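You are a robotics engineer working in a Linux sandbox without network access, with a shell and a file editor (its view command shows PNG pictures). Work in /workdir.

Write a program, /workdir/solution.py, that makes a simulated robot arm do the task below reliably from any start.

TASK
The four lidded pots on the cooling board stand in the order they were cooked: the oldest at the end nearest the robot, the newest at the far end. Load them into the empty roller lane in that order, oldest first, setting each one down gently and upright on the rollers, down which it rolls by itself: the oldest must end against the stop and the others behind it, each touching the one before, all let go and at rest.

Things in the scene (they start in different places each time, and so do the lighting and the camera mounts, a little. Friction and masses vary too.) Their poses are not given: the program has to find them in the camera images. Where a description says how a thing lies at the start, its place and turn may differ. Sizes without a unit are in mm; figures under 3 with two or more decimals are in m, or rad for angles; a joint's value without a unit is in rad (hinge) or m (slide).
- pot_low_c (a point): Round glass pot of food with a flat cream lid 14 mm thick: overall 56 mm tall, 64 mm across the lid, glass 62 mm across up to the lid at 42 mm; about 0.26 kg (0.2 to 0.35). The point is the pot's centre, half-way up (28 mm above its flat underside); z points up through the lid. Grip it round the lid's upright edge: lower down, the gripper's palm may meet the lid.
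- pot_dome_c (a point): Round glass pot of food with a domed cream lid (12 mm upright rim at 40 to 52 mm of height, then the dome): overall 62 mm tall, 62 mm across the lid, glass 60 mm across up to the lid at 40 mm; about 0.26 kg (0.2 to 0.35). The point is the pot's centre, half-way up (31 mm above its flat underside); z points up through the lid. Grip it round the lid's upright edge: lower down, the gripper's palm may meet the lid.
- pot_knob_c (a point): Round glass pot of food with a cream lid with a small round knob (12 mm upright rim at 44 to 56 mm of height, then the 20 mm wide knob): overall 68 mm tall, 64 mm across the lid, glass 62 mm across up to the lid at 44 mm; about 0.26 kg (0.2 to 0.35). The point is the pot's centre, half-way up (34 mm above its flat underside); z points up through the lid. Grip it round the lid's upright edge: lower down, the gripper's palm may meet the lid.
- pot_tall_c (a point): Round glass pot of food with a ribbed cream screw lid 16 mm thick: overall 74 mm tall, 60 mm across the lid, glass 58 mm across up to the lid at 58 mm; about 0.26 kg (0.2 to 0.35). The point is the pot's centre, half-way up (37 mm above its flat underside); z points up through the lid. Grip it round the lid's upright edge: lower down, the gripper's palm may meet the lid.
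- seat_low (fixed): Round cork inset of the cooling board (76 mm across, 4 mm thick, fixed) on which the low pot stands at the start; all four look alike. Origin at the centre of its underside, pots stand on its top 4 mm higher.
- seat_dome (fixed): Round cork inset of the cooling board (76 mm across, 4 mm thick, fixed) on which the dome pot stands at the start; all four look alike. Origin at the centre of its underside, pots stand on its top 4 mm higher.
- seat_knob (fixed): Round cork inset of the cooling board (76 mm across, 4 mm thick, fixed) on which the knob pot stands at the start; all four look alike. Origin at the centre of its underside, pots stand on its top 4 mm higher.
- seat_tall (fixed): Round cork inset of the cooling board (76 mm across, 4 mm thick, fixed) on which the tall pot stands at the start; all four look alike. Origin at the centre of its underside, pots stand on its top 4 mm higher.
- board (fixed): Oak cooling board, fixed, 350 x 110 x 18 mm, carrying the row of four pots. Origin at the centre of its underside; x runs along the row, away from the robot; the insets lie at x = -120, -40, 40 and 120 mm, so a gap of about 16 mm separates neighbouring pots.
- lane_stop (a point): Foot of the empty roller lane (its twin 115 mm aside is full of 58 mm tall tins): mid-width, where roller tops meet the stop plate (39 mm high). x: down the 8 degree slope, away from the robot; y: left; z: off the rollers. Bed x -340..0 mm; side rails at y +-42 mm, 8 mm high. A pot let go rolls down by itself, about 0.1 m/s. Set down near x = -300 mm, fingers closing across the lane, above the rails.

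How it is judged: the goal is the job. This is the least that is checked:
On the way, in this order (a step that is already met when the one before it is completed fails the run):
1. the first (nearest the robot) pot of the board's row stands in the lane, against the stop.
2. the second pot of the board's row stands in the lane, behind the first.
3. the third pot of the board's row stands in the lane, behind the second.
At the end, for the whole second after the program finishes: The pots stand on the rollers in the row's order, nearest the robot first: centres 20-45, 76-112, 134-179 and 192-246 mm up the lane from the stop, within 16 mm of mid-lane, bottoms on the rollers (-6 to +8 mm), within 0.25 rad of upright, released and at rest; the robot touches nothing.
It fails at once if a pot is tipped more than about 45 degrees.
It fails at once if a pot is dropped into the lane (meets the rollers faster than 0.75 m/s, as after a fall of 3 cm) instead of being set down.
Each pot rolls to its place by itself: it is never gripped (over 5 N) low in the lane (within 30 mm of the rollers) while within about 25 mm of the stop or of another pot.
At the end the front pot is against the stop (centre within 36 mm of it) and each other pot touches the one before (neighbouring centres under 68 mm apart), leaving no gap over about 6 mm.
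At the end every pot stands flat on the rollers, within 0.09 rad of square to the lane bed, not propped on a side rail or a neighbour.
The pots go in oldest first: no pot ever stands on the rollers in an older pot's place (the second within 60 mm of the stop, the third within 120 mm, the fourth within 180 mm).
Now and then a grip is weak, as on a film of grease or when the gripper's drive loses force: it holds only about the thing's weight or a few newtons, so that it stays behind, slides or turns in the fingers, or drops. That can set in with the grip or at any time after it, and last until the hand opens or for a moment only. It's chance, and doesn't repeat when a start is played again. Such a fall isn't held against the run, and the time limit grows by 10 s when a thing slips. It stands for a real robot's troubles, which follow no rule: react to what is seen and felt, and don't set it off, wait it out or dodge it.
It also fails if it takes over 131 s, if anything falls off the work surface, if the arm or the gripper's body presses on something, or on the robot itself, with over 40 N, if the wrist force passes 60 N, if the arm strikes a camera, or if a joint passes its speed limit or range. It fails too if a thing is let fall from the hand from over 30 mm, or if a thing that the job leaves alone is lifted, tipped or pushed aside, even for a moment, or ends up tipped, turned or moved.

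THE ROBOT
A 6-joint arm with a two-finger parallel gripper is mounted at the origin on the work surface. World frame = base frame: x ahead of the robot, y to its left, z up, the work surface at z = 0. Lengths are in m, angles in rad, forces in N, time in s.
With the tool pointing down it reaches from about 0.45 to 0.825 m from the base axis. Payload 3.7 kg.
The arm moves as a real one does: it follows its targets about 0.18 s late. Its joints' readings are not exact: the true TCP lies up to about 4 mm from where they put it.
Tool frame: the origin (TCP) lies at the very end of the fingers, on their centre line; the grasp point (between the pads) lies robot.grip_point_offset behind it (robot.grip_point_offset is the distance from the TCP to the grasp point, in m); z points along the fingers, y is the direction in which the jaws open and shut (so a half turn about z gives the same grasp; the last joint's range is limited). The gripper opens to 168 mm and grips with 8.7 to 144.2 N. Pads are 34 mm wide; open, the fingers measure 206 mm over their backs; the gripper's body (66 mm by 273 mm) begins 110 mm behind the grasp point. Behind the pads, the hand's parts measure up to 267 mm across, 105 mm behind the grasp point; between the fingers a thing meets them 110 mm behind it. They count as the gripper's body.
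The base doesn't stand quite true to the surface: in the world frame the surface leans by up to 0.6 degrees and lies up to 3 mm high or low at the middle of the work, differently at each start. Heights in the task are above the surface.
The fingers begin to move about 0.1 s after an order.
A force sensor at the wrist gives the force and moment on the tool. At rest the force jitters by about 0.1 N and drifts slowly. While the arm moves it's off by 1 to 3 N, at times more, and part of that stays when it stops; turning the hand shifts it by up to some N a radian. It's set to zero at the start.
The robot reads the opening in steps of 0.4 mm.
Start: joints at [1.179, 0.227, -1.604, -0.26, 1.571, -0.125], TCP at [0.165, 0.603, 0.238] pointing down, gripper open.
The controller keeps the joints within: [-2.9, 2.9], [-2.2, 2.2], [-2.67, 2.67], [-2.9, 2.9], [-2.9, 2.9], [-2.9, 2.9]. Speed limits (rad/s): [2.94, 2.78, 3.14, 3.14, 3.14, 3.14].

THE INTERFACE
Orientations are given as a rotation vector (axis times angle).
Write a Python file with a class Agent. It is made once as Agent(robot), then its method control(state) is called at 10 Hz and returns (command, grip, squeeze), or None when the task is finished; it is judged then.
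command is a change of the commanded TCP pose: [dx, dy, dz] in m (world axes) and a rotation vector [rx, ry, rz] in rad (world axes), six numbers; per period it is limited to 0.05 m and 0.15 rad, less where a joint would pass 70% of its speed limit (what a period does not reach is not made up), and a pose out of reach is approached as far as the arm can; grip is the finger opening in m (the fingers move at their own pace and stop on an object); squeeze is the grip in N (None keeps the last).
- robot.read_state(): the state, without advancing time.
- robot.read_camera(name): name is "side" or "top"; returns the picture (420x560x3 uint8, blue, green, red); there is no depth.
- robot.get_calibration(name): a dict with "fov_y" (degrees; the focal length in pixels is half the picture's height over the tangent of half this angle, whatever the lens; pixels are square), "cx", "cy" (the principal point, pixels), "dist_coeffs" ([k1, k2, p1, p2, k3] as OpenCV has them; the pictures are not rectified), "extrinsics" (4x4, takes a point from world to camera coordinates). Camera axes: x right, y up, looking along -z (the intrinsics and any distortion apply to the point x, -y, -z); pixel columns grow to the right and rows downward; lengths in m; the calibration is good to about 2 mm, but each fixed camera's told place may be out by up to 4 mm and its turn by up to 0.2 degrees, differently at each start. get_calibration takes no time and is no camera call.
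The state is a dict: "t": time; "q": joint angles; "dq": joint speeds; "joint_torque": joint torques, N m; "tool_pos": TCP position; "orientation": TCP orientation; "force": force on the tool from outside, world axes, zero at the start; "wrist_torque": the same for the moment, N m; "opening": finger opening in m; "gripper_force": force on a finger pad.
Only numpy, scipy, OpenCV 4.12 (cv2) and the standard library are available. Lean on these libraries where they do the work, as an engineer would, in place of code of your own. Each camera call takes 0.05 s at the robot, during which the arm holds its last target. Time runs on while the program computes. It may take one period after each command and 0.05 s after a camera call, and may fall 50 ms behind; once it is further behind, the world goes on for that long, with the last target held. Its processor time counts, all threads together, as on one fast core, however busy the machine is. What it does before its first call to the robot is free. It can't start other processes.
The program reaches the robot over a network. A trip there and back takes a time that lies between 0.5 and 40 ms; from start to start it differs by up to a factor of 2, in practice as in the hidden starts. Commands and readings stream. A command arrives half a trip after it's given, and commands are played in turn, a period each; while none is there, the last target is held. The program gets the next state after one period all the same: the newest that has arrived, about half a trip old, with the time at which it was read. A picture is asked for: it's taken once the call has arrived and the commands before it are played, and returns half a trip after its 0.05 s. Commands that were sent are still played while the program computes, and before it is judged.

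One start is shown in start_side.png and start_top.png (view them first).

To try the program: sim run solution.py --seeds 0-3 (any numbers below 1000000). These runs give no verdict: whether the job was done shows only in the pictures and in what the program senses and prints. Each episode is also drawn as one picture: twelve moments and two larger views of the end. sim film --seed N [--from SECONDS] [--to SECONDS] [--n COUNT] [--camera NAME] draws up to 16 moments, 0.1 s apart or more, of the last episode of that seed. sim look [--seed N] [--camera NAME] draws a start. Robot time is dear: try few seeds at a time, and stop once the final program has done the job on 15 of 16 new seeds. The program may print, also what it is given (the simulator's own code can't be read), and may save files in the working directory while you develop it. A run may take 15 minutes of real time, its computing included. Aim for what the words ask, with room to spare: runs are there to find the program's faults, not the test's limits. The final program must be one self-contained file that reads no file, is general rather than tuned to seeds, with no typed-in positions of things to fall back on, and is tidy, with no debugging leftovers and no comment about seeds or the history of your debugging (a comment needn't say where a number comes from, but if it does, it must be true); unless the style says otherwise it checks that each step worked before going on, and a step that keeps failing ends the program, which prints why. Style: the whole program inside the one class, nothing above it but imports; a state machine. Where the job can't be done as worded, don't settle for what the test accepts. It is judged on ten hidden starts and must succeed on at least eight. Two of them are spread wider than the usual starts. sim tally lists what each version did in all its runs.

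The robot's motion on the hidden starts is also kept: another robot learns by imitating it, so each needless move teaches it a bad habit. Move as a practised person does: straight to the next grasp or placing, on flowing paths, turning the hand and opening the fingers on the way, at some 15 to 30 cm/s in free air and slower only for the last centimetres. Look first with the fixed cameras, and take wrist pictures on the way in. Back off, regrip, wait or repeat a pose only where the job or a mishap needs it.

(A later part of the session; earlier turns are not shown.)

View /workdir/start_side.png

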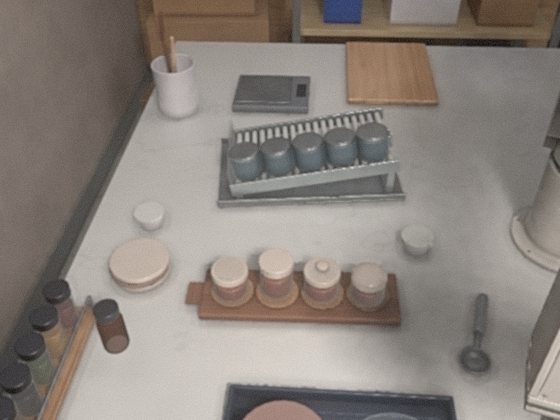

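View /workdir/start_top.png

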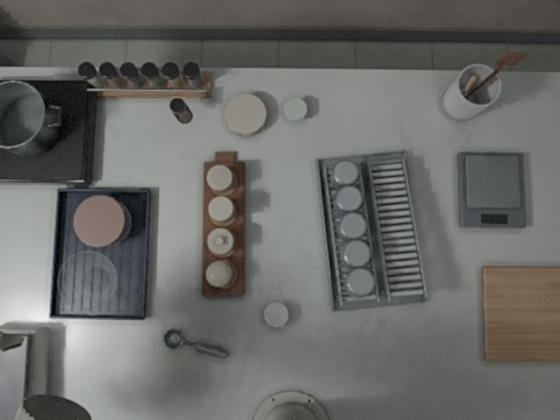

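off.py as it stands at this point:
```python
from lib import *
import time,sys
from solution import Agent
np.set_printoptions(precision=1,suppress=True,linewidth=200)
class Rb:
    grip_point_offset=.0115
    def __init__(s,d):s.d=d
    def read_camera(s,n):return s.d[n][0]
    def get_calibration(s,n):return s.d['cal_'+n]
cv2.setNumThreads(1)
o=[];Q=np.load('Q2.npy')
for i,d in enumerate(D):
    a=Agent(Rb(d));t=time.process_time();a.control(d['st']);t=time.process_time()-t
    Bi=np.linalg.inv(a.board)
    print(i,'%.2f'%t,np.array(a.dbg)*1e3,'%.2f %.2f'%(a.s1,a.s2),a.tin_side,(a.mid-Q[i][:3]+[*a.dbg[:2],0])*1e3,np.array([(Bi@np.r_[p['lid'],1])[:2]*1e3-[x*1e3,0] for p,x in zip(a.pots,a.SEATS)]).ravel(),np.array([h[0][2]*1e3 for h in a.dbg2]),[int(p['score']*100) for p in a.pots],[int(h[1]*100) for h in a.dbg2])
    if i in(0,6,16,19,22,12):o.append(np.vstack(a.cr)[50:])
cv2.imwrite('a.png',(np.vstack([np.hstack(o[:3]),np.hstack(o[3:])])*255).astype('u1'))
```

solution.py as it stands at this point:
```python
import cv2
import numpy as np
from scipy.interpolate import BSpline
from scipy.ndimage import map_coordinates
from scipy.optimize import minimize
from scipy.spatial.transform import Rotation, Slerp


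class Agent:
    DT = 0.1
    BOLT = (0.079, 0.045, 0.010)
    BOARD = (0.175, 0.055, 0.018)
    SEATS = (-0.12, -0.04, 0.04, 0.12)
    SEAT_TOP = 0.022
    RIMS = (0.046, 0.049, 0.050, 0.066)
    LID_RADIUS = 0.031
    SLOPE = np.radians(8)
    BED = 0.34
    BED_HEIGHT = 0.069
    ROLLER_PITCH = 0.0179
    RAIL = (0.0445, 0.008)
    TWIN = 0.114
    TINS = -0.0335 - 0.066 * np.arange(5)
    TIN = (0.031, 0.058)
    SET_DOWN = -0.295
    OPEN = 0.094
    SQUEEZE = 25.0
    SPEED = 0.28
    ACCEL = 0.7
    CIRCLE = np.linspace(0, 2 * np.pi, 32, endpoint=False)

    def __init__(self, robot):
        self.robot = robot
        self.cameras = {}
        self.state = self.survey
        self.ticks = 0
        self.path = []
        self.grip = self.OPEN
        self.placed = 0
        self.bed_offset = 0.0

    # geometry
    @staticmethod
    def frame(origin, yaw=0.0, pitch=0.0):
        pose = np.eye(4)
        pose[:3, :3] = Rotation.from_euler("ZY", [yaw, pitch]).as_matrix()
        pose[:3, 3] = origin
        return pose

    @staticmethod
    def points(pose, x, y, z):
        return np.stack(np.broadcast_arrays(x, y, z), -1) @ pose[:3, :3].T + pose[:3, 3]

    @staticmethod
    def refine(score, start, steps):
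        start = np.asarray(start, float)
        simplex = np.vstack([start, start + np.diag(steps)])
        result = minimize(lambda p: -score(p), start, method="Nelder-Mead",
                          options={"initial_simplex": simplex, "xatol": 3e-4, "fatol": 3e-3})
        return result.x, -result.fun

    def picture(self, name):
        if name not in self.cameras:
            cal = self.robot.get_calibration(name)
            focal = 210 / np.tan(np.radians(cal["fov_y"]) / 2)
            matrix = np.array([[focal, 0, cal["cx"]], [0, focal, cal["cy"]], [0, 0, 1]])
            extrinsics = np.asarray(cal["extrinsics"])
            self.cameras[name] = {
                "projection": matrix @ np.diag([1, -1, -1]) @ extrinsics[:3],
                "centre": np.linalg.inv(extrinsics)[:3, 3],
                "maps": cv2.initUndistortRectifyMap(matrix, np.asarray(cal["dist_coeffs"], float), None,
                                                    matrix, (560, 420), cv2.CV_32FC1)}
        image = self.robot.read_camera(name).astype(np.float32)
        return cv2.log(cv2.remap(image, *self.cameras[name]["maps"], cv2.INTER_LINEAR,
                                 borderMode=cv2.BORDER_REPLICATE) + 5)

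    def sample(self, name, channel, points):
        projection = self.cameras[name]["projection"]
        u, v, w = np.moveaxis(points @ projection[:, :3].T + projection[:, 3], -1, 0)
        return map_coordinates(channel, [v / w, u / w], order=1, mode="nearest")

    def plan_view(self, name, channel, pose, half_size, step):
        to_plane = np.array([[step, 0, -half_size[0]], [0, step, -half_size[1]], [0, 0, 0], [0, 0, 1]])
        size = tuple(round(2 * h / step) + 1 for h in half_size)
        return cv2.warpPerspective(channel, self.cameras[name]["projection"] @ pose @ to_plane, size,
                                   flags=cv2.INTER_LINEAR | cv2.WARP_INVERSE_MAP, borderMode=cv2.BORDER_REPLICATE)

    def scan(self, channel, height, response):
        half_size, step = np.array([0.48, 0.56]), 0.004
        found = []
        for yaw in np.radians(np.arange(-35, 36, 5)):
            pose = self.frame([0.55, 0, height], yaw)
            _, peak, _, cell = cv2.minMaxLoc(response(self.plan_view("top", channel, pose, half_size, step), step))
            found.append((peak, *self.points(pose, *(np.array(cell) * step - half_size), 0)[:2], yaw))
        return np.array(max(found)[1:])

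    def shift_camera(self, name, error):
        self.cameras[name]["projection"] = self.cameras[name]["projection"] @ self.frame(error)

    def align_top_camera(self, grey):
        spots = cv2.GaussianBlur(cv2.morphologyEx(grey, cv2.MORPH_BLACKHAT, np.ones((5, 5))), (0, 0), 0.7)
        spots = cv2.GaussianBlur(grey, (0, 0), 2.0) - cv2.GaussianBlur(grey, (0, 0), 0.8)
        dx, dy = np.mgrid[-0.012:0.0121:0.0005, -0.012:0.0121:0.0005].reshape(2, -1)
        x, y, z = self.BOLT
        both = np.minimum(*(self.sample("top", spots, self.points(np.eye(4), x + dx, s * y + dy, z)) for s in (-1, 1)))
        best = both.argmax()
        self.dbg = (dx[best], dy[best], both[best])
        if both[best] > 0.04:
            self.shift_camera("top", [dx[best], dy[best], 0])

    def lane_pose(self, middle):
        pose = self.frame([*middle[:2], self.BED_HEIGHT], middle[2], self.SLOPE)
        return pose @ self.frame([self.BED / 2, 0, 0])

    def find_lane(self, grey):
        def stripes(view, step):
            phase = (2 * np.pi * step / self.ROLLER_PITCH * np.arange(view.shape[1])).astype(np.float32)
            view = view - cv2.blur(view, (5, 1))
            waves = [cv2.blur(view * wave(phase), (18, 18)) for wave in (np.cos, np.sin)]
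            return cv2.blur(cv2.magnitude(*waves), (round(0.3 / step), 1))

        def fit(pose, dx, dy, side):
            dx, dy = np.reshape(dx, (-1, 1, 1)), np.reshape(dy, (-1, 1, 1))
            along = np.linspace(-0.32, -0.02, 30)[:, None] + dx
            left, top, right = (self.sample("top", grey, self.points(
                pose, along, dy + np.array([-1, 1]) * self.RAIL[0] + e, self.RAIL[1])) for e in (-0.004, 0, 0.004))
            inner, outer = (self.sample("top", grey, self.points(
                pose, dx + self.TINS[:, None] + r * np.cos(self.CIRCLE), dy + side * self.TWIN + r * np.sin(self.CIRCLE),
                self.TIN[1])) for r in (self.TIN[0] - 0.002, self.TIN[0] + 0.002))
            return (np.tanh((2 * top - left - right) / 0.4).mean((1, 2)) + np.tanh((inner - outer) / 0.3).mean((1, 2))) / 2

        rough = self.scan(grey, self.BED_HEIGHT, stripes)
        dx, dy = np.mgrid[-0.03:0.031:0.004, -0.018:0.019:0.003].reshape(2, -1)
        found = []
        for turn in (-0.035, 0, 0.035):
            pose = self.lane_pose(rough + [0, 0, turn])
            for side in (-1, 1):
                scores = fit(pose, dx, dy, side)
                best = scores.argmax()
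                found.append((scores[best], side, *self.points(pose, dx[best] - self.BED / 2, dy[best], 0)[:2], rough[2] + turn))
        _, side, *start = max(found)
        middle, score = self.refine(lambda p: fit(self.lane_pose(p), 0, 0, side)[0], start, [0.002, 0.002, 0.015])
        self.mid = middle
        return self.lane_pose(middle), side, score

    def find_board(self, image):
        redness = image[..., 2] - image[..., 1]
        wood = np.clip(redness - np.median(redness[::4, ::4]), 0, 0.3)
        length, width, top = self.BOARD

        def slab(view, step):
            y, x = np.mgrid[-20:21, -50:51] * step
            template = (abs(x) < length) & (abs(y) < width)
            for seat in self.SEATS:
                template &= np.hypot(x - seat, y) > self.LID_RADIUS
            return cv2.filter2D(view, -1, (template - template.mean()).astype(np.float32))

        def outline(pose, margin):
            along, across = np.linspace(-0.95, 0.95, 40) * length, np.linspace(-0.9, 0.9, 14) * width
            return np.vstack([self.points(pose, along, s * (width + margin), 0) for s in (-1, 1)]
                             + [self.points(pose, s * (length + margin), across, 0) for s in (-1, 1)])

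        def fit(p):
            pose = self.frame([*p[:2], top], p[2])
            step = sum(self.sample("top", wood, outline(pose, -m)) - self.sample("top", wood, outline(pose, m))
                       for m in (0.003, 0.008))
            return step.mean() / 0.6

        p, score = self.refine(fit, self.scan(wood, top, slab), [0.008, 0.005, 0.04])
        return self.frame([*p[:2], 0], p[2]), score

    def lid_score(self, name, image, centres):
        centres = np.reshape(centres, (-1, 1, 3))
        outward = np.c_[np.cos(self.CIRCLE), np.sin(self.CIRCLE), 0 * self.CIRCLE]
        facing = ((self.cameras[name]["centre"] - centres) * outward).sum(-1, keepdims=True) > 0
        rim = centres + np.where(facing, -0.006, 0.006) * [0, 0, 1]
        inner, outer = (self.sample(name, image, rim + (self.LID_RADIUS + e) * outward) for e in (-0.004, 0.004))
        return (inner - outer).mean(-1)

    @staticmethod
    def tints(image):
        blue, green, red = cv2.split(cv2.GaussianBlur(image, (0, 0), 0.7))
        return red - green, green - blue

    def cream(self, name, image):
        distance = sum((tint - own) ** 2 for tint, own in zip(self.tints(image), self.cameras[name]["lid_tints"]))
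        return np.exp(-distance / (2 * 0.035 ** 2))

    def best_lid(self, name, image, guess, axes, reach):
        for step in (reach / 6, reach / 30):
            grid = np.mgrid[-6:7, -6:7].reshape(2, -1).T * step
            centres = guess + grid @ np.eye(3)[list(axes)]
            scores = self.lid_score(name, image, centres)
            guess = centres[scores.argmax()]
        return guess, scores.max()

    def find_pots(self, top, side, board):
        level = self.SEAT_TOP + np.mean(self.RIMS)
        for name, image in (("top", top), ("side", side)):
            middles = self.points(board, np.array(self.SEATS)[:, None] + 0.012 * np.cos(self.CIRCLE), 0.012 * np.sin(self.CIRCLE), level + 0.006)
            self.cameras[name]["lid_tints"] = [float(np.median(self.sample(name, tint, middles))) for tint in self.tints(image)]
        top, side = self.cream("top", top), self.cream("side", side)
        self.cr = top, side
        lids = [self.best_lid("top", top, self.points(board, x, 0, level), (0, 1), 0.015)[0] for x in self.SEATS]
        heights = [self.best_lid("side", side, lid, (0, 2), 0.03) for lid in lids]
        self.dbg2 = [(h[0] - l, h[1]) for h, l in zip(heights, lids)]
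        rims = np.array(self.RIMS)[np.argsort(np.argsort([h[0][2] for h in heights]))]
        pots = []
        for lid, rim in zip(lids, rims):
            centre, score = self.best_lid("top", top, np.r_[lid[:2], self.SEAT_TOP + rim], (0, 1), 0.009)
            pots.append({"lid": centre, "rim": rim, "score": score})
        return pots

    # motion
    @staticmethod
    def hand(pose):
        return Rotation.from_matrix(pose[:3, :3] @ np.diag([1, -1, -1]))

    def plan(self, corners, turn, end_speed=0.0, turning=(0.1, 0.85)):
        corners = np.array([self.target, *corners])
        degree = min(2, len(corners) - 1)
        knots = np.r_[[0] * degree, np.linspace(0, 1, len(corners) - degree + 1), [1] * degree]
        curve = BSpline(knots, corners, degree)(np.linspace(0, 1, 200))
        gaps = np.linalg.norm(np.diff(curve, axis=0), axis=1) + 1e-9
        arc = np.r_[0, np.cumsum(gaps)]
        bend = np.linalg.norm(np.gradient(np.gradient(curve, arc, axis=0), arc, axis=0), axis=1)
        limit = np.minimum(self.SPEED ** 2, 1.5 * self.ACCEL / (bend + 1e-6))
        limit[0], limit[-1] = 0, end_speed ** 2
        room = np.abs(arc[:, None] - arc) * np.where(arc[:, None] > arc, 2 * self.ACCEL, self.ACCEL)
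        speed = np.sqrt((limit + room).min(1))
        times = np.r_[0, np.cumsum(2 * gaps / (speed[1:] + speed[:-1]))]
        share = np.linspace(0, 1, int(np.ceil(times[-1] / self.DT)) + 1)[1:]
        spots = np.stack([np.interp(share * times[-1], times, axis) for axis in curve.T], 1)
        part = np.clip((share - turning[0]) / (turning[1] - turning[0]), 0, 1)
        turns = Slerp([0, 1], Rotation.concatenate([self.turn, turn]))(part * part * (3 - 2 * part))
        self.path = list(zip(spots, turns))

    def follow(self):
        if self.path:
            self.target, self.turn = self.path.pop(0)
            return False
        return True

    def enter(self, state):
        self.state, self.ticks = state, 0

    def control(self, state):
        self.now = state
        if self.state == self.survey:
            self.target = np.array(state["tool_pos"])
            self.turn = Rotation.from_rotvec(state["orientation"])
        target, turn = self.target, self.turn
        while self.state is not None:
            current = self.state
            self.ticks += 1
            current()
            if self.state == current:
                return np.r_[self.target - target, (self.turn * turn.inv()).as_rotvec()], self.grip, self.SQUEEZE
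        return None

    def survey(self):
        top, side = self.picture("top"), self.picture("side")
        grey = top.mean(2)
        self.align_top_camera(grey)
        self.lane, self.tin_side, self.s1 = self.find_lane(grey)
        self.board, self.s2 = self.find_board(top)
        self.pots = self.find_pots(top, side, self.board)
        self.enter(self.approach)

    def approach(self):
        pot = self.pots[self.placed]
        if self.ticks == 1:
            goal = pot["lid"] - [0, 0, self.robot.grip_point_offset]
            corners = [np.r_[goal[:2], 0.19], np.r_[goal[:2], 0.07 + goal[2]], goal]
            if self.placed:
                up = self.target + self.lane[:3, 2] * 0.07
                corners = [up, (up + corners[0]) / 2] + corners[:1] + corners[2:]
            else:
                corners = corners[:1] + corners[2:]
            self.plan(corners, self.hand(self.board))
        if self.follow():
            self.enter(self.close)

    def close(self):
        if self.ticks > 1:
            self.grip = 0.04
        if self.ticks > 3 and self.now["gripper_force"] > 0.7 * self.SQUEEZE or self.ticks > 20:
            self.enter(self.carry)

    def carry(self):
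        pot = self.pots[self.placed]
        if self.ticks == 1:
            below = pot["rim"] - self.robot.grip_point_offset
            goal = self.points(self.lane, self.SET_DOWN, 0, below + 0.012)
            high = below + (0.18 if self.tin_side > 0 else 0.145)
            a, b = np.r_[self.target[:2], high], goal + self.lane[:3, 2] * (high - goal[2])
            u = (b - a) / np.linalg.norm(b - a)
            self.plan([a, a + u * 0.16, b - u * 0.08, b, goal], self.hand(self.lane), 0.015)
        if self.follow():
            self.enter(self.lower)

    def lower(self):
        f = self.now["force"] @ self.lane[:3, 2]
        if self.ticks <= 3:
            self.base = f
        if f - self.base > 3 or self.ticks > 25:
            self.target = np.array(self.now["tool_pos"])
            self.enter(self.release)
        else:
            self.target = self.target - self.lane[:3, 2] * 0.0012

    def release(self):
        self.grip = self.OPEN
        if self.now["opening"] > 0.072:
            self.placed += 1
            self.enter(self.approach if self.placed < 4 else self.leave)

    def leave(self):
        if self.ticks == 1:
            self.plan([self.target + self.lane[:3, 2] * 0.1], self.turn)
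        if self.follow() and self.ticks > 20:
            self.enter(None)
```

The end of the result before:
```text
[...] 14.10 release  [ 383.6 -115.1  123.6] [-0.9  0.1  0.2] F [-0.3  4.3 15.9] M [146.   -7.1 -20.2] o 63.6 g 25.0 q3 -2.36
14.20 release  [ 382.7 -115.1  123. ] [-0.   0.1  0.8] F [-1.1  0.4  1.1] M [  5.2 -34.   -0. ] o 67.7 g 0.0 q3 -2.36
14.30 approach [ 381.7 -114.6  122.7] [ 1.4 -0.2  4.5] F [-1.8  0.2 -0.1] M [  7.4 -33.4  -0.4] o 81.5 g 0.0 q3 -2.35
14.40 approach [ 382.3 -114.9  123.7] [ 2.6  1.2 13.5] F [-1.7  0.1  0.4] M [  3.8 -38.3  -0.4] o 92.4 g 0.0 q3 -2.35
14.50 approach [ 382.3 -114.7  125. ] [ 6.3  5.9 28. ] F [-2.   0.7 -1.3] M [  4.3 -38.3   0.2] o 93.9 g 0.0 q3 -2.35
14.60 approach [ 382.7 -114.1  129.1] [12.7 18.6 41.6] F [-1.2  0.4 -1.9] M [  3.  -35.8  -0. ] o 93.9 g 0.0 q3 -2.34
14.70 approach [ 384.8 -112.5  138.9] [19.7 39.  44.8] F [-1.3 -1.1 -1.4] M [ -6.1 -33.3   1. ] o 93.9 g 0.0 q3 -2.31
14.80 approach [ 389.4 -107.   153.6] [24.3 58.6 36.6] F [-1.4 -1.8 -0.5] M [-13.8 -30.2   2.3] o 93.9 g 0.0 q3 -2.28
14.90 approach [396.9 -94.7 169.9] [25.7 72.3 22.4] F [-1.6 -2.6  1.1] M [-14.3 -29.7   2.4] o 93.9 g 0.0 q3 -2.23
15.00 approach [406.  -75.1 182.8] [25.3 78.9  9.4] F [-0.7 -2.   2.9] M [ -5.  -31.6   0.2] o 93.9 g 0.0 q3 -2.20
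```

```bash
cd /workdir; cat > solution.py <<'E'
import cv2
import numpy as np
from scipy.interpolate import BSpline
from scipy.ndimage import map_coordinates, maximum_filter
from scipy.optimize import minimize
from scipy.spatial.transform import Rotation, Slerp


class Agent:
    """Loads the board's four pots into the empty roller lane, nearest the robot first.

    A state machine; each state is a method, run once a period:
        survey -> approach -> grasp -> carry -> set_down -> release -> approach ... -> finish
    A weak grip leads to regrip, a lost or stuck pot to glance and search.
    """

    # Sizes of things, in m.
    BOLT = (0.079, 0.045, 0.010)                # front bolts of the robot's own base: x, +-y, z
    BOARD = (0.175, 0.055, 0.018)               # half length, half width, thickness
    SEATS = np.array([-0.12, -0.04, 0.04, 0.12])
    SEAT_TOP = 0.022
    RIMS = np.array([0.046, 0.049, 0.050, 0.066])   # middle of each lid's edge above the pot's underside
    LID_RADIUS = 0.031
    SLOPE = np.radians(8)
    BED_LENGTH = 0.34
    BED_HEIGHT = 0.067                          # roller tops above the surface, half-way along the bed
    ROLLER_PITCH = 0.0179
    RAIL = (0.0445, 0.008)                      # crest of a side rail: +-y, z
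    TWIN = 0.114                                # the tins' lane, aside of the empty one
    TINS = -0.0335 - 0.066 * np.arange(5)
    TIN = (0.031, 0.058)                        # radius of the top, height
    PLACES = -0.032 - 0.0625 * np.arange(4)     # where the pots come to rest in the lane

    # Motion and checks.
    PERIOD = 0.1
    SPEED = 0.28
    ACCEL = 0.7
    CREEP = 0.015
    SET_DOWN = -0.295
    CLEAR = 0.19                                # fingertip height that clears the pots and tins
    OPEN = 0.096
    SHUT = 0.045
    SQUEEZE = 16.0
    LID_SEEN = 0.35
    TRIES = 5

    UP = np.array([0.0, 0.0, 1.0])
    RING = np.array([[np.cos(a), np.sin(a), 0] for a in np.linspace(0, 2 * np.pi, 32, endpoint=False)])

    def __init__(self, robot):
        self.robot = robot
        self.cameras = {name: self.camera_model(robot.get_calibration(name)) for name in ("top", "side")}
        self.state, self.ticks = self.survey, 0
        self.now = None                         # the newest readings
        self.forces = []
        self.target = self.turn = None          # the commanded pose
        self.step = np.zeros(3)
        self.path = []
        self.grip = self.OPEN
        self.lane = self.board = self.tin_side = None
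        self.pots = []
        self.placed = 0
        self.bed_felt = None                    # height of the last touch-down above the lane as seen
        self.last_seen = None

    def control(self, state):
        self.now = state
        self.forces.append(np.array(state["force"]))
        if self.target is None:
            self.target, self.turn = np.array(state["tool_pos"]), Rotation.from_rotvec(state["orientation"])
        target, turn = self.target, self.turn
        while self.state is not None:
            self.ticks += 1
            self.state()
            if self.ticks:
                self.step = self.target - target
                return np.r_[self.step, (self.turn * turn.inv()).as_rotvec()], self.grip, self.SQUEEZE
        return None

    def enter(self, state):
        self.state, self.ticks = state, 0

    def give_up(self, reason):
        print(f"Stopped with {self.placed} of 4 pots loaded: {reason}.")
        self.enter(None)

    def retry(self, state, reason):
        self.pot["tries"] += 1
        if self.pot["tries"] > self.TRIES:
            return self.give_up(f"{reason}, and pot {self.placed + 1} has had {self.TRIES} more tries")
        print(f"{self.now['t']:.1f} s, pot {self.placed + 1}: {reason}.")
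        self.enter(state)

    @property
    def pot(self):
        return self.pots[self.placed]

    # ------------------------------------------------------------------ states

    def survey(self):
        """Find the lane, the board and the pots with the fixed cameras."""
        top, side = self.picture("top"), self.picture("side")
        grey = top.mean(2)
        self.align_top_camera(grey)
        self.lane, self.tin_side, lane_score = self.find_lane(grey)
        self.board = self.find_board(top)
        self.pots, pot_score = self.find_pots(top, side)
        if lane_score > 0.4 and pot_score > self.LID_SEEN:
            self.enter(self.approach)
        elif self.ticks >= self.TRIES:
            self.give_up("the lane or the row of pots can't be made out")

    def approach(self):
        """Bring the open fingers down round the lid's edge."""
        if self.ticks == 1:
            self.grip = self.OPEN
            up = self.pot["pose"][:3, 2]
            goal = self.pot["lid"] - up * self.robot.grip_point_offset
            self.plan(self.way_over(goal + up * max(0.06, self.CLEAR - goal[2])) + [goal], self.hand(self.pot["pose"]))
        if self.ticks > 5 and self.push(self.UP) > 12:
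            self.halt()
            self.retry(self.search, "the fingers met something on the way down")
        elif self.follow():
            self.enter(self.grasp)

    def grasp(self):
        """Shut the fingers, meanwhile making sure that the pot before has rolled off."""
        self.grip = self.SHUT
        if self.ticks == 2 and self.placed and not self.pots[self.placed - 1]["rolled"]:
            if not self.rolled_off(self.placed - 1):
                self.placed -= 1
                return self.retry(self.search, "it was not seen to roll down the lane")
            self.pots[self.placed - 1]["rolled"] = True
        if self.ticks > 3 and self.holding() and self.firm():
            self.enter(self.carry)
        elif self.ticks > 3 and self.now["opening"] < 0.054:
            self.retry(self.search, "the fingers shut on nothing")
        elif self.ticks > 8:
            self.retry(self.regrip, "the grip is weak")

    def regrip(self):
        """Open round the standing pot, to take hold afresh."""
        self.grip = self.OPEN
        if self.now["opening"] > 0.075:
            self.enter(self.grasp)
        elif self.ticks > 20:
            self.give_up("the fingers don't open")

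    def carry(self):
        """Lift the pot over the rack's side to just above the rollers, square to them."""
        normal = self.lane[:3, 2]
        if self.ticks == 1:
            known = self.bed_felt is not None and self.pot["on_board"]
            gap = self.bed_felt + 0.007 if known else 0.013
            goal = self.points(self.lane, [self.SET_DOWN, 0, self.hang() + gap])
            self.plan(self.way_to_lane(goal) + [goal], self.hand(self.lane), self.CREEP)
        if not self.holding():
            self.retry(self.glance, "it slipped from the fingers")
        elif len(self.path) < 4 and self.push(normal) > 7:
            self.halt()
            self.enter(self.release)
        elif self.follow():
            self.enter(self.set_down)

    def set_down(self):
        """Creep down until the rollers are felt to bear the pot."""
        normal = self.lane[:3, 2]
        height = self.in_lane(self.now["tool_pos"])[2] - self.hang()
        if not self.holding():
            self.retry(self.glance, "it slipped from the fingers")
        elif self.push(normal) > (3 if self.ticks > 2 else 5):
            if self.pot["on_board"]:
                self.bed_felt = height
            self.halt()
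            self.enter(self.release)
        elif height < -0.025:
            self.give_up("the rollers were not felt where they were seen")
        else:
            self.target = self.target - normal * self.CREEP * self.PERIOD

    def release(self):
        self.grip = self.OPEN
        if self.now["opening"] > 0.066:
            self.next_pot()
        elif self.ticks > 20:
            self.give_up("the fingers don't open")

    def next_pot(self):
        self.placed += 1
        self.enter(self.approach if self.placed < len(self.pots) else self.finish)

    def finish(self):
        """Lift the hand clear and see the whole row at rest."""
        if self.ticks == 1:
            self.last_seen = None
            if self.target[2] < self.CLEAR:
                self.plan([self.target + self.lane[:3, 2] * 0.09], self.turn)
        if not self.follow() or self.ticks % 3:
            return
        cream = self.cream("side", self.picture("side"))
        lids, scores = zip(*(self.lid_in_lane("side", cream, i, x - 0.03, x + 0.02) for i, x in enumerate(self.PLACES)))
        row = np.array(lids)[:, 0]
        closed_up = min(scores) > self.LID_SEEN and row[0] > -0.042 and max(-np.diff(row)) < 0.069
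        if closed_up and self.last_seen is not None and max(abs(row - self.last_seen)) < 0.003:
            print("All four pots stand in the lane, closed up against the stop.")
            self.enter(None)
        elif self.ticks > 35:
            self.placed -= 1
            if self.pot["rolled"]:
                return self.give_up("the row is not seen closed up against the stop")
            self.retry(self.search, "it was not seen to close up to the row")
        self.last_seen = row

    def glance(self):
        """After a slip: stop, and go straight back if the side camera shows the pot still in its place."""
        if self.ticks == 1:
            self.grip = self.OPEN
            self.brake()
        if not self.follow():
            return
        if self.target[2] < self.CLEAR - 0.02:
            return self.plan([np.r_[self.target[:2], self.CLEAR]], self.turn)
        if np.linalg.norm(self.target - self.now["tool_pos"]) > 0.02 and self.ticks < 30:
            return
        lid, score = self.best_lid("side", self.cream("side", self.picture("side")), self.pot["lid"], (0, 1), 0.018)
        if score > 0.75 * self.pot["side_score"] and np.linalg.norm(lid - self.pot["lid"]) < 0.012:
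            self.pot["lid"] = lid
            self.enter(self.approach)
        else:
            self.enter(self.search)

    def search(self):
        """Take the hand out of the cameras' way and find the pot wherever it has come to rest."""
        if self.ticks == 1:
            self.grip, self.last_seen = self.OPEN, None
            self.pot["rolled"] = False
            self.pot["looks"] = 0
            self.plan_vantage(self.target[1] > self.points(self.board, [0, -0.2, 0])[1] and self.now["opening"] < 0.054)
        if not self.follow() or self.ticks % 3:
            return
        top = self.picture("top")
        lid, score = self.find_stray(self.cream("top", top), self.cream("side", self.picture("side")))
        self.pot["looks"] += 1
        if score < self.LID_SEEN:
            if self.pot["looks"] == 3:
                self.plan_vantage(self.target[1] > self.points(self.board, [0, -0.2, 0])[1])
            elif self.pot["looks"] > 6:
                self.give_up(f"pot {self.placed + 1} is not seen standing upright anywhere")
        elif self.last_seen is not None and np.linalg.norm((lid - self.last_seen)[:2]) < 0.003:
            self.resume(lid, top.mean(2))
        elif self.pot["looks"] > 25:
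            self.give_up(f"pot {self.placed + 1} doesn't come to rest")
        else:
            self.last_seen = lid

    def resume(self, lid, grey):
        """Go on from where the search found the pot's lid."""
        x, y, z = self.in_lane(lid)
        if abs(y) < 0.04 and -self.BED_LENGTH < x < 0:
            gap = self.PLACES[self.placed] - x
            if gap < 0.012:
                self.pot["rolled"] = True
                return self.next_pot()
            if gap < 0.035:
                return self.give_up(f"pot {self.placed + 1} has stalled too near its place to be gripped")
            pose = self.lane
        else:
            pose = self.frame(lid, self.free_yaw(lid, grey))
        self.pot.update(lid=lid, pose=pose, on_board=False)
        self.enter(self.approach)

    # ------------------------------------------------------------------ touch

    def holding(self):
        return 0.054 < self.now["opening"] < 0.072

    def firm(self):
        return self.now["gripper_force"] > 0.7 * self.SQUEEZE

    def push(self, direction):
        """Recent rise of the force on the tool, which leaves out the sensor's drift."""
        return (self.forces[-1] - np.median(self.forces[-8:], axis=0)) @ direction

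    def hang(self):
        """How far the held pot's underside lies beyond the fingertips."""
        return self.pot["rim"] - self.robot.grip_point_offset

    # ------------------------------------------------------------------ motion

    @staticmethod
    def hand(pose):
        """The tool pointing down the pose's z, its jaws shutting along the pose's y."""
        return Rotation.from_matrix(pose[:3, :3] @ np.diag([1, -1, -1]))

    def way_over(self, end):
        """Corners of a path for the empty hand: up from among things, then across to the end."""
        if self.target[2] > self.CLEAR - 0.025:
            return [end]
        rise = self.target - self.turn.as_matrix()[:, 2] * (self.CLEAR - self.target[2])
        across = np.linalg.norm(end - rise)
        return [rise, end] if across < 0.1 else [rise, rise + (end - rise) * 0.08 / across, end]

    def way_to_lane(self, goal):
        """Corners of a path for the held pot: up off its stand, climbing to pass over the rack's side."""
        y = self.in_lane(self.target)[1]
        side = np.sign(y)
        over_tins = side == self.tin_side and abs(y) > 0.04
        edge = 0.24 if over_tins else 0.14
        cruise = self.hang() + (0.17 if over_tins or not self.pot["on_board"] else 0.135)
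        above = goal + self.lane[:3, 2] * (cruise - goal[2])
        lift = np.r_[self.target[:2], cruise]
        if abs(y) < 0.1:
            return [lift, above]
        inner, outer = (above + (lift - above) * min(aside / abs(y), 0.9) for aside in (0.07, edge))
        if self.pot["on_board"] and abs(y) > edge + 0.06:
            lift[2] = self.target[2] + 0.085
        return [lift, outer, inner, above]

    def plan_vantage(self, near_board):
        """Plan a move to where the hand doesn't hide the board, or else doesn't hide the rack."""
        spot = self.points(self.lane, [-0.25, -0.1, 0]) if near_board else self.points(self.board, [-0.06, 0.12, 0])
        end = np.r_[spot[:2], self.CLEAR + 0.04]
        self.plan(self.way_over(end), self.hand(self.board))

    def plan(self, corners, turn, end_speed=0.0):
        """Queue a pose per period along a curve that rounds the corners, turning the hand on the way."""
        corners = np.array([self.target, *corners])
        degree = min(2, len(corners) - 1)
        knots = np.r_[[0] * degree, np.linspace(0, 1, len(corners) - degree + 1), [1] * degree]
        curve = BSpline(knots, corners, degree)(np.linspace(0, 1, 200))
        gaps = np.linalg.norm(np.diff(curve, axis=0), axis=1) + 1e-7
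        arc = np.r_[0, np.cumsum(gaps)]
        bend = np.linalg.norm(np.gradient(np.gradient(curve, arc, axis=0), arc, axis=0), axis=1)
        # Squared speed limits, then the fastest profile under them; it brakes half as hard as it starts.
        limit = np.minimum(self.SPEED ** 2, 1.5 * self.ACCEL / (bend + 1e-6))
        limit[0], limit[-1] = 0, end_speed ** 2
        ahead = arc[:, None] - arc
        speed = np.sqrt((limit + np.maximum(2 * ahead, -ahead) * self.ACCEL).min(1))
        times = np.r_[0, np.cumsum(2 * gaps / (speed[1:] + speed[:-1]))]
        duration = max(times[-1], 1.6 * (turn * self.turn.inv()).magnitude())
        share = np.linspace(0, 1, int(duration / self.PERIOD) + 2)[1:]
        spots = np.stack([np.interp(share * times[-1], times, axis) for axis in curve.T], 1)
        part = np.clip((share - 0.12) / 0.68, 0, 1)
        turns = Slerp([0, 1], Rotation.concatenate([self.turn, turn]))(part * part * (3 - 2 * part))
        self.path = list(zip(spots, turns))

    def follow(self):
        """Take the path's next pose; true once none is left."""
        if not self.path:
            return True
        self.target, self.turn = self.path.pop(0)
        return False

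    def brake(self):
        self.path = [(self.target + self.step * share, self.turn) for share in (0.6, 0.85)]

    def halt(self):
        """Take back the target's lead over the arm, so that it presses no further."""
        self.path, self.target = [], np.array(self.now["tool_pos"])

    # ------------------------------------------------------------------ geometry and cameras

    @staticmethod
    def frame(origin, yaw=0.0, pitch=0.0):
        pose = np.eye(4)
        pose[:3, :3] = Rotation.from_euler("ZY", [yaw, pitch]).as_matrix()
        pose[:3, 3] = origin
        return pose

    @staticmethod
    def points(pose, local):
        return np.asarray(local) @ pose[:3, :3].T + pose[:3, 3]

    @staticmethod
    def grid(x, y, z):
        return np.stack(np.meshgrid(x, y, z, indexing="ij"), -1).reshape(-1, 3)

    def in_lane(self, point):
        return self.points(np.linalg.inv(self.lane), point)

    @staticmethod
    def refine(score, start, steps):
        simplex = np.vstack([start, start + np.diag(steps)])
        result = minimize(lambda p: -score(p), start, method="Nelder-Mead",
                          options={"initial_simplex": simplex, "xatol": 5e-4, "fatol": 3e-3})
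        return result.x, -result.fun

    @staticmethod
    def camera_model(calibration):
        focal = 210 / np.tan(np.radians(calibration["fov_y"]) / 2)
        matrix = np.array([[focal, 0, calibration["cx"]], [0, focal, calibration["cy"]], [0, 0, 1]])
        extrinsics, distortion = np.array(calibration["extrinsics"]), np.array(calibration["dist_coeffs"], float)
        return {"projection": matrix @ np.diag([1, -1, -1]) @ extrinsics[:3],
                "centre": np.linalg.inv(extrinsics)[:3, 3],
                "maps": cv2.initUndistortRectifyMap(matrix, distortion, None, matrix, (560, 420), cv2.CV_32FC1)}

    def shift_camera(self, name, error):
        """Correct a camera that shows things displaced by the error."""
        camera = self.cameras[name]
        camera["projection"] = camera["projection"] @ self.frame(error)
        camera["centre"] = camera["centre"] - error

    def picture(self, name):
        """A rectified picture in log intensities, whose differences depend little on the light."""
        image = self.robot.read_camera(name).astype(np.float32)
        image = cv2.remap(image, *self.cameras[name]["maps"], cv2.INTER_LINEAR, borderMode=cv2.BORDER_REPLICATE)
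        return cv2.log(image + 5)

    def sample(self, name, channel, points):
        projection = self.cameras[name]["projection"]
        u, v, w = np.moveaxis(points @ projection[:, :3].T + projection[:, 3], -1, 0)
        return map_coordinates(channel, [v / w, u / w], order=1, mode="nearest")

    def scan(self, channel, height, response):
        """The (x, y, yaw) at which a filter responds most, in plan views of the whole work area."""
        half_size, cell = np.array([0.48, 0.56]), 0.004
        to_plane = np.array([[cell, 0, -half_size[0]], [0, cell, -half_size[1]], [0, 0, 0], [0, 0, 1]])
        size = tuple(round(2 * half / cell) for half in half_size)
        found = []
        for yaw in np.radians(np.arange(-35, 36, 5)):
            to_world = self.frame([0.55, 0, height], yaw) @ to_plane
            view = cv2.warpPerspective(channel, self.cameras["top"]["projection"] @ to_world, size,
                                       flags=cv2.INTER_LINEAR | cv2.WARP_INVERSE_MAP, borderMode=cv2.BORDER_REPLICATE)
            _, peak, _, at = cv2.minMaxLoc(response(view, cell))
            found.append((peak, *(to_world @ [*at, 1])[:2], yaw))
        return np.array(max(found)[1:])

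    # ------------------------------------------------------------------ finding the fixed things

    def align_top_camera(self, grey):
        """Take out the top camera's offset, measured on the two dark bolts of the robot's base."""
        spots = cv2.GaussianBlur(grey, (0, 0), 2.0) - cv2.GaussianBlur(grey, (0, 0), 0.8)
        span = np.arange(-0.012, 0.0121, 0.0005)
        errors = self.grid(span, span, 0)
        bolts = np.array(self.BOLT) * [[1, 1, 1], [1, -1, 1]]
        darkness = self.sample("top", spots, errors[:, None] + bolts).min(1)
        if darkness.max() > 0.07:
            self.shift_camera("top", errors[darkness.argmax()])

    def find_lane(self, grey):
        """The lane's pose (origin at the stop), the side the tins are on, and how well it fits."""
        rails = self.grid(np.linspace(-0.32, -0.02, 30), [-self.RAIL[0], self.RAIL[0]], self.RAIL[1])

        def stripes(view, cell):
            phase = 2 * np.pi * cell / self.ROLLER_PITCH * np.arange(view.shape[1], dtype=np.float32)
            view = view - cv2.blur(view, (5, 1))
            waves = [cv2.blur(view * wave(phase), (18, 18)) for wave in (np.cos, np.sin)]
            return cv2.blur(cv2.magnitude(*waves), (round(0.3 / cell), 1))

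        def pose_of(middle):
            return self.frame([*middle[:2], self.BED_HEIGHT], middle[2], self.SLOPE) @ self.frame([self.BED_LENGTH / 2, 0, 0])

        def fit(middle, side, shifts=np.zeros((1, 3))):
            pose, tins = pose_of(middle), self.grid(self.TINS, side * self.TWIN, self.TIN[1])[:, None]

            def seen(local):
                return self.sample("top", grey, self.points(pose, shifts[:, None] + local.reshape(-1, 3)))

            crests = 2 * seen(rails) - seen(rails + [0, 0.004, 0]) - seen(rails - [0, 0.004, 0])
            tops = seen(tins + (self.TIN[0] - 0.002) * self.RING) - seen(tins + (self.TIN[0] + 0.002) * self.RING)
            return (np.tanh(crests / 0.4).mean(1) + np.tanh(tops / 0.3).mean(1)) / 2

        # The rollers' stripes place the lane roughly; shadows bias that, so the rails and tins decide.
        rough = self.scan(grey, self.BED_HEIGHT, stripes)
        shifts = self.grid(np.arange(-0.032, 0.033, 0.004), np.arange(-0.018, 0.019, 0.003), 0)
        found = []
        for middle in rough + self.grid(0, 0, [-0.035, 0, 0.035]):
            for side in (-1, 1):
                scores = fit(middle, side, shifts)
                shift = pose_of(middle)[:2, :3] @ shifts[scores.argmax()]
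                found.append((scores.max(), side, *(middle + [*shift, 0])))
        _, side, *start = max(found)
        middle, score = self.refine(lambda p: fit(p, side)[0], np.array(start), [0.002, 0.002, 0.015])
        return pose_of(middle), side, score

    def find_board(self, image):
        length, width, top = self.BOARD
        redness = image[..., 2] - image[..., 1]
        wood = np.clip(redness - np.median(redness[::4, ::4]), 0, 0.3)

        def slab(view, cell):
            y, x = np.mgrid[-20:21, -50:51] * cell
            bare = (abs(x) < length) & (abs(y) < width)
            for seat in self.SEATS:
                bare &= np.hypot(x - seat, y) > self.LID_RADIUS
            return cv2.filter2D(view, -1, (bare - bare.mean()).astype(np.float32))

        def outline(margin):
            ends = np.array([-1, 1])
            return np.vstack([self.grid(np.linspace(-0.95, 0.95, 40) * length, ends * (width + margin), 0),
                              self.grid(ends * (length + margin), np.linspace(-0.9, 0.9, 14) * width, 0)])

        inside, outside = (np.vstack([outline(sign * 0.003), outline(sign * 0.008)]) for sign in (-1, 1))

        def fit(p):
            pose = self.frame([*p[:2], top], p[2])
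            return np.mean(self.sample("top", wood, self.points(pose, inside)) - self.sample("top", wood, self.points(pose, outside)))

        p, _ = self.refine(fit, self.scan(wood, top, slab), [0.008, 0.005, 0.04])
        return self.frame([*p[:2], 0], p[2])

    # ------------------------------------------------------------------ finding the pots

    @staticmethod
    def tints(image):
        blue, green, red = cv2.split(cv2.GaussianBlur(image, (0, 0), 0.7))
        return red - green, green - blue

    def learn_lid_colour(self, name, image, lids):
        """Note the lids' tint in this light, the more narrowly the more the surface resembles it."""
        tints = self.tints(image)
        own = np.array([np.median(self.sample(name, tint, lids[:, None] + 0.012 * self.RING)) for tint in tints])
        surface = np.array([np.median(tint[140:380:4, 140:460:4]) for tint in tints])
        self.cameras[name].update(lid_tints=own, spread=float(np.clip(np.linalg.norm(own - surface) / 1.6, 0.022, 0.035)))

    def cream(self, name, image):
        """How much each pixel has the lids' tint, from 0 to 1."""
        camera = self.cameras[name]
        distance = sum((tint - own) ** 2 for tint, own in zip(self.tints(image), camera["lid_tints"]))
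        return np.exp(-distance / (2 * camera["spread"] ** 2))

    def lid_score(self, name, cream, centres):
        """For each centre, how sharply the cream ends at the outline of a lid there."""
        centres = centres[:, None]
        facing = ((self.cameras[name]["centre"] - centres) * self.RING).sum(-1, keepdims=True) > 0
        edge = centres + np.where(facing, -0.006, 0.006) * self.UP
        inner, outer = (self.sample(name, cream, edge + (self.LID_RADIUS + e) * self.RING) for e in (-0.004, 0.004))
        return (inner - outer).mean(1)

    def best_lid(self, name, cream, guess, axes, reach):
        """The best fitting lid within reach of the guess, along two of the world's axes."""
        cells = np.mgrid[-6:7, -6:7].reshape(2, -1).T @ np.eye(3)[list(axes)]
        for cell in (reach / 6, reach / 30):
            scores = self.lid_score(name, cream, guess + cells * cell)
            guess = guess + cells[scores.argmax()] * cell
        return guess, scores.max()

    def find_pots(self, top, side):
        """The pots in the row's order, and the worst of their fits."""
        guesses = self.points(self.board, self.grid(self.SEATS, 0, self.SEAT_TOP + self.RIMS.mean()))
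        self.learn_lid_colour("top", top, guesses)
        self.learn_lid_colour("side", side, guesses)
        top, side = self.cream("top", top), self.cream("side", side)
        lids = [self.best_lid("top", top, guess, (0, 1), 0.015)[0] for guess in guesses]
        # Seen from the side, the lids' heights tell which pot is which.
        seen, side_scores = zip(*(self.best_lid("side", side, lid, (0, 2), 0.03) for lid in lids))
        rims = self.RIMS[np.argsort(np.argsort(np.array(seen)[:, 2]))]
        lids, scores = zip(*(self.best_lid("top", top, np.r_[lid[:2], self.SEAT_TOP + rim], (0, 1), 0.009)
                             for lid, rim in zip(lids, rims)))
        self.shift_camera("side", np.mean(np.subtract(seen, lids), axis=0))
        pots = [{"lid": lid, "rim": rim, "pose": self.board, "side_score": score, "on_board": True, "rolled": False, "tries": 0}
                for lid, rim, score in zip(lids, rims, side_scores)]
        return pots, min(scores)

    def lid_in_lane(self, name, cream, index, start, stop):
        """Lane coordinates and fit of a pot's lid, looked for over a stretch of the lane."""
        spots = self.grid(np.arange(start, stop, 0.0015), np.arange(-0.021, 0.022, 0.003), self.pots[index]["rim"])
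        scores = self.lid_score(name, cream, self.points(self.lane, spots))
        return spots[scores.argmax()], scores.max()

    def rolled_off(self, index):
        """Whether the top camera shows a pot in its place in the lane, or well on its way there."""
        place = self.PLACES[index]
        lid, score = self.lid_in_lane("top", self.cream("top", self.picture("top")), index, -self.BED_LENGTH, place + 0.015)
        return score > self.LID_SEEN and lid[0] > (self.SET_DOWN + place) / 2

    def find_stray(self, top, side):
        """The lid that both cameras show best, of those that belong to no other pot."""
        for pot in self.pots[self.placed + 1:]:
            lid, score = self.best_lid("top", top, pot["lid"], (0, 1), 0.015)
            if score > self.LID_SEEN:
                pot["lid"] = lid
        others = self.other_lids()
        xs, ys = np.arange(0.2, 0.9, 0.006), np.arange(-0.5, 0.55, 0.006)
        spots = self.grid(xs, ys, 0.08)
        inside = self.sample("top", cv2.blur(top, (9, 9)), spots) > 0.4
        scores = np.zeros(len(spots))
        scores[inside] = self.lid_score("top", top, spots[inside])
        peaks = np.flatnonzero(scores == maximum_filter(scores.reshape(len(xs), -1), 7).ravel())
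        best, eye = (None, 0.0), self.cameras["top"]["centre"]
        for peak in peaks[np.argsort(-scores[peaks])[:10]]:
            lid, top_score = self.best_lid("top", top, spots[peak], (0, 1), 0.006)
            heights = np.arange(-0.012, 0.115, 0.002) + self.pot["rim"]
            sight = eye + (lid - eye) * ((heights - eye[2]) / (lid[2] - eye[2]))[:, None]
            side_scores = self.lid_score("side", side, sight)
            lid, score = sight[side_scores.argmax()], min(top_score, side_scores.max())
            if score > best[1] and all(np.linalg.norm((lid - other)[:2]) > 0.04 for other in others):
                best = lid, score
        return best

    def other_lids(self):
        return [self.points(self.lane, [self.PLACES[i], 0, pot["rim"]]) if i < self.placed else pot["lid"]
                for i, pot in enumerate(self.pots) if i != self.placed]

    def free_yaw(self, lid, grey):
        """The turn of the hand that puts the fingers down on the plainest ground, clear of the other pots."""
        grey = cv2.GaussianBlur(grey, (0, 0), 1)
        edges = cv2.magnitude(cv2.Sobel(grey, -1, 1, 0), cv2.Sobel(grey, -1, 0, 1))
        fingers = self.grid(np.linspace(-0.022, 0.022, 9), np.outer([-1, 1], np.linspace(0.046, 0.074, 6)).ravel(), -0.01)

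        def cost(yaw):
            spots = self.points(self.frame(lid, yaw), fingers)
            crowded = sum(np.mean(np.linalg.norm((spots - other)[:, :2], axis=1) < 0.036) for other in self.other_lids())
            return self.sample("top", edges, spots).mean() + 20 * crowded + 0.05 * abs(yaw)

        return min(np.radians(np.arange(-75, 91, 15)), key=cost)
E
python3 - <<'E'
import re
s=open('/workdir/off.py').read()
s=s[:s.index('o=[];Q')]+'''
Q=np.load('Q2.npy')
for i,d in enumerate(D):
    a=Agent(Rb(d));t=time.process_time();a.control(d['st']);t=time.process_time()-t
    Bi=np.linalg.inv(a.board)
    print(i,'%.2f'%t,a.state.__name__,a.tin_side,a.lane[:3,3]*1e3,np.array([(Bi@np.r_[p['lid'],1])[:2]*1e3-[x*1e3,0] for p,x in zip(a.pots,a.SEATS)]).ravel(),[int(p['rim']*1e3) for p in a.pots],[int(p['side_score']*100) for p in a.pots],round(a.cameras['top']['spread'],3),len(a.path))
'''
open('/workdir/off.py','w').write(s)
E
python3 off.py
cat > ana.py <<'E'
import pickle,sys,numpy as np
from solution import Agent
np.set_printoptions(precision=1,suppress=True,linewidth=200)
for f in sys.argv[1:]:
    L=pickle.load(open(f,'rb'))
    class Rb:
        grip_point_offset=.0115
        q=list(L['img'])
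        def read_camera(s,n): return s.q.pop(0)[2]
        def get_calibration(s,n): return L['cal_'+n]
    r=Rb();a=Agent(r);a.control(L['log'][0]);G=L['log']
    out=[]
    for t,n,i in L['img'][2:-2]:
        if n=='top':
            k=[l for l in G if l['t']==t][0]['placed']
            r.q=[(t,n,i)];l,s=a.lid_in_lane(n,a.cream(n,a.picture(n)),max(k-1,0),-.34,a.PLACES[max(k-1,0)]+.015);out.append('(%.0f,%.0f|%.2f)'%(l[0]*1e3,l[1]*1e3,s))
    r.q=[L['img'][-1]];c=a.cream('side',a.picture('side'))
    row=[a.lid_in_lane('side',c,i,x-.03,x+.02) for i,x in enumerate(a.PLACES)]
    touch=[(a.in_lane(l['tool_pos'])[2]-a.pots[l['placed']]['rim']+.0115)*1e3 for p,l in zip(G,G[1:]) if l['name']=='release' and p['name']!='release']
    op=[l['opening']*1e3 for p,l in zip(G,G[1:]) if l['name']=='carry' and p['name']!='carry']
    # clearance of the pot's underside / finger tips over the tins
    cl=9
    tins=a.grid(a.TINS,a.tin_side*a.TWIN,0)
    for p,l in zip(G,G[1:]):
      for u in np.linspace(0,1,5):
        q=a.in_lane(p['tool_pos']*(1-u)+u*l['tool_pos'])
        if l['name'] in('carry','set_down'):
            dz=q[2]-a.pots[l['placed']]['rim']+.0115-.058;dr=np.linalg.norm((tins-q)[:,:2],axis=1).min()-.064
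            cl=min(cl,np.hypot(max(dz,0),max(dr,0)))
        dr=min(np.linalg.norm((tins-q-[0,s*.058,0])[:,:2],axis=1).min() for s in(-1,1))-.033-.01
        cl=min(cl,np.hypot(max(q[2]-.058,0),max(dr,0)))
    print(f[-9:],'tins',a.tin_side,'roll',*out,'row',np.array([x[0][0] for x in row])*1e3,[int(x[1]*100) for x in row],'touch',np.array(touch),'open',np.array(op),[int(p['rim']*1e3) for p in a.pots],'clr %.0f q3 %.2f'%(cl*1e3,min(l['q'][2] for l in G)),'ming',min(l['gripper_force'] for l in G if l['name']=='carry').__round__(1))
E
mkdir -p old; mv logs/* old/
```

```text
0 1.41 approach -1 [667.2 -84.   43.3] [ 1.6  2.7  1.5 -4.1  0.2 -1.5  1.1  6.9] [49, 50, 46, 66] [75, 72, 64, 62] 0.035 22
1 0.91 approach 1 [ 755.4 -221.8   43.3] [-3.8 -3.   0.4 -1.   0.2  0.4  4.6  4.3] [66, 49, 50, 46] [64, 64, 71, 68] 0.022 24
2 1.09 approach 1 [ 700.4 -217.3   43.3] [ 0.2 -0.4  0.5  2.5 -0.9  2.1 -2.2  3.4] [66, 49, 46, 50] [68, 72, 69, 69] 0.032 24
3 1.08 approach -1 [ 728.4 -113.3   43.3] [-1.9  3.4 -3.4  1.8 -2.9 -1.4 -2.9 -2.9] [46, 66, 49, 50] [75, 72, 77, 72] 0.035 25
4 1.00 approach 1 [ 752.5 -224.8   43.3] [ 1.9  4.  -0.4 -2.2 -1.1  1.6  1.4  7.7] [46, 49, 50, 66] [73, 68, 69, 60] 0.024 24
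5 1.01 approach 1 [ 628.2 -147.5   43.3] [ 1.8 -5.7 -1.1  3.1 -1.5 -1.7  1.5 -2.9] [50, 46, 66, 49] [68, 72, 63, 68] 0.035 23
6 1.03 approach -1 [682.6 -21.1  43.3] [ 1.1 -1.5 -2.2 -1.  -0.8 -3.7 -4.5  0.8] [66, 49, 50, 46] [64, 59, 62, 67] 0.035 22
7 1.14 approach -1 [ 725.2 -177.5   43.3] [-0.9 -3.9 -0.8 -2.8 -1.7  4.  -1.8 -2. ] [49, 66, 46, 50] [70, 62, 69, 65] 0.035 25
8 0.94 approach 1 [ 727.8 -264.    43.3] [-1.4 -2.4  0.7  1.1 -1.6  0.9  0.9  4.6] [66, 46, 50, 49] [56, 67, 64, 67] 0.03 26
9 0.91 approach 1 [ 753.7 -257.4   43.3] [ 0.2 -0.8 -2.4 -0.3 -1.5 -1.1 -1.  -1.3] [46, 66, 49, 50] [67, 65, 70, 70] 0.027 24
10 0.94 approach -1 [686.1 -90.   43.3] [-1.   0.7 -0.8 -2.8 -1.   4.  -1.7 -2.3] [46, 66, 50, 49] [72, 68, 70, 67] 0.035 25
11 0.96 approach 1 [ 699.8 -213.9   43.3] [-1.2 -1.5 -2.4  2.5 -2.  -0.1 -2.5 -2. ] [50, 46, 49, 66] [70, 69, 69, 58] 0.032 24
12 1.01 approach 1 [ 618.9 -217.5   43.3] [ 0.7  2.9  0.5  1.5 -2.6  2.7  0.1  4.2] [46, 49, 66, 50] [72, 69, 63, 68] 0.035 23
13 1.28 approach -1 [ 686.4 -137.3   43.3] [-0.1 -3.9  1.4  0.5 -1.3  0.7 -2.5  1. ] [66, 50, 49, 46] [63, 68, 66, 66] 0.03 25
14 1.06 approach -1 [ 758.5 -170.    43.3] [ 0.9  2.2  1.1 -0.3 -0.2 -0.4 -2.2  3.8] [50, 66, 49, 46] [73, 70, 77, 67] 0.035 27
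15 1.34 approach 1 [ 666.1 -262.4   43.3] [-0.2  2.9 -0.8 -3.7 -1.8  0.4 -3.   0.5] [49, 66, 50, 46] [73, 66, 68, 65] 0.031 24
16 1.36 approach 1 [ 707.6 -146.    43.3] [ 1.   1.4  1.2  1.3  1.6  6.3 -0.7 -2. ] [46, 49, 66, 50] [76, 73, 65, 70] 0.035 22
17 1.02 approach -1 [ 737.8 -143.5   43.3] [-1.6 -2.1 -1.4  3.9 -0.6 -0.8 -0.5  0.8] [46, 50, 49, 66] [64, 69, 68, 59] 0.028 27
18 1.07 approach 1 [ 615.5 -211.2   43.3] [-0.3  0.1 -1.4  0.4  0.5 -4.4 -1.9  3. ] [46, 66, 49, 50] [73, 71, 71, 74] 0.035 24
19 1.16 approach -1 [ 710.4 -135.3   43.3] [ 0.1 -0.6  2.8 -0.8 -1.8 -4.4  2.7  3.7] [49, 66, 50, 46] [68, 57, 66, 57] 0.022 24
20 1.02 approach -1 [ 737.8 -116.1   43.3] [-0.8  2.6 -3.  -0.5 -1.1 -1.9 -1.6  0.1] [66, 50, 49, 46] [71, 72, 73, 68] 0.034 23
21 0.93 approach -1 [ 721.9 -158.5   43.3] [-0.2 -0.1  1.1 -2.5  0.2 -4.   1.4  0.9] [66, 50, 49, 46] [65, 69, 69, 63] 0.027 24
22 0.84 approach -1 [ 692.1 -128.8   43.3] [-2.5  0.3  0.4  2.  -1.7 -1.4 -3.1 -0.4] [50, 66, 49, 46] [64, 58, 59, 58] 0.035 25
23 0.91 approach 1 [ 701.3 -268.5   43.3] [-2.  -1.3 -0.2 -1.7 -1.4  3.2 -0.1  3.4] [66, 46, 49, 50] [73, 70, 82, 76] 0.035 24
```

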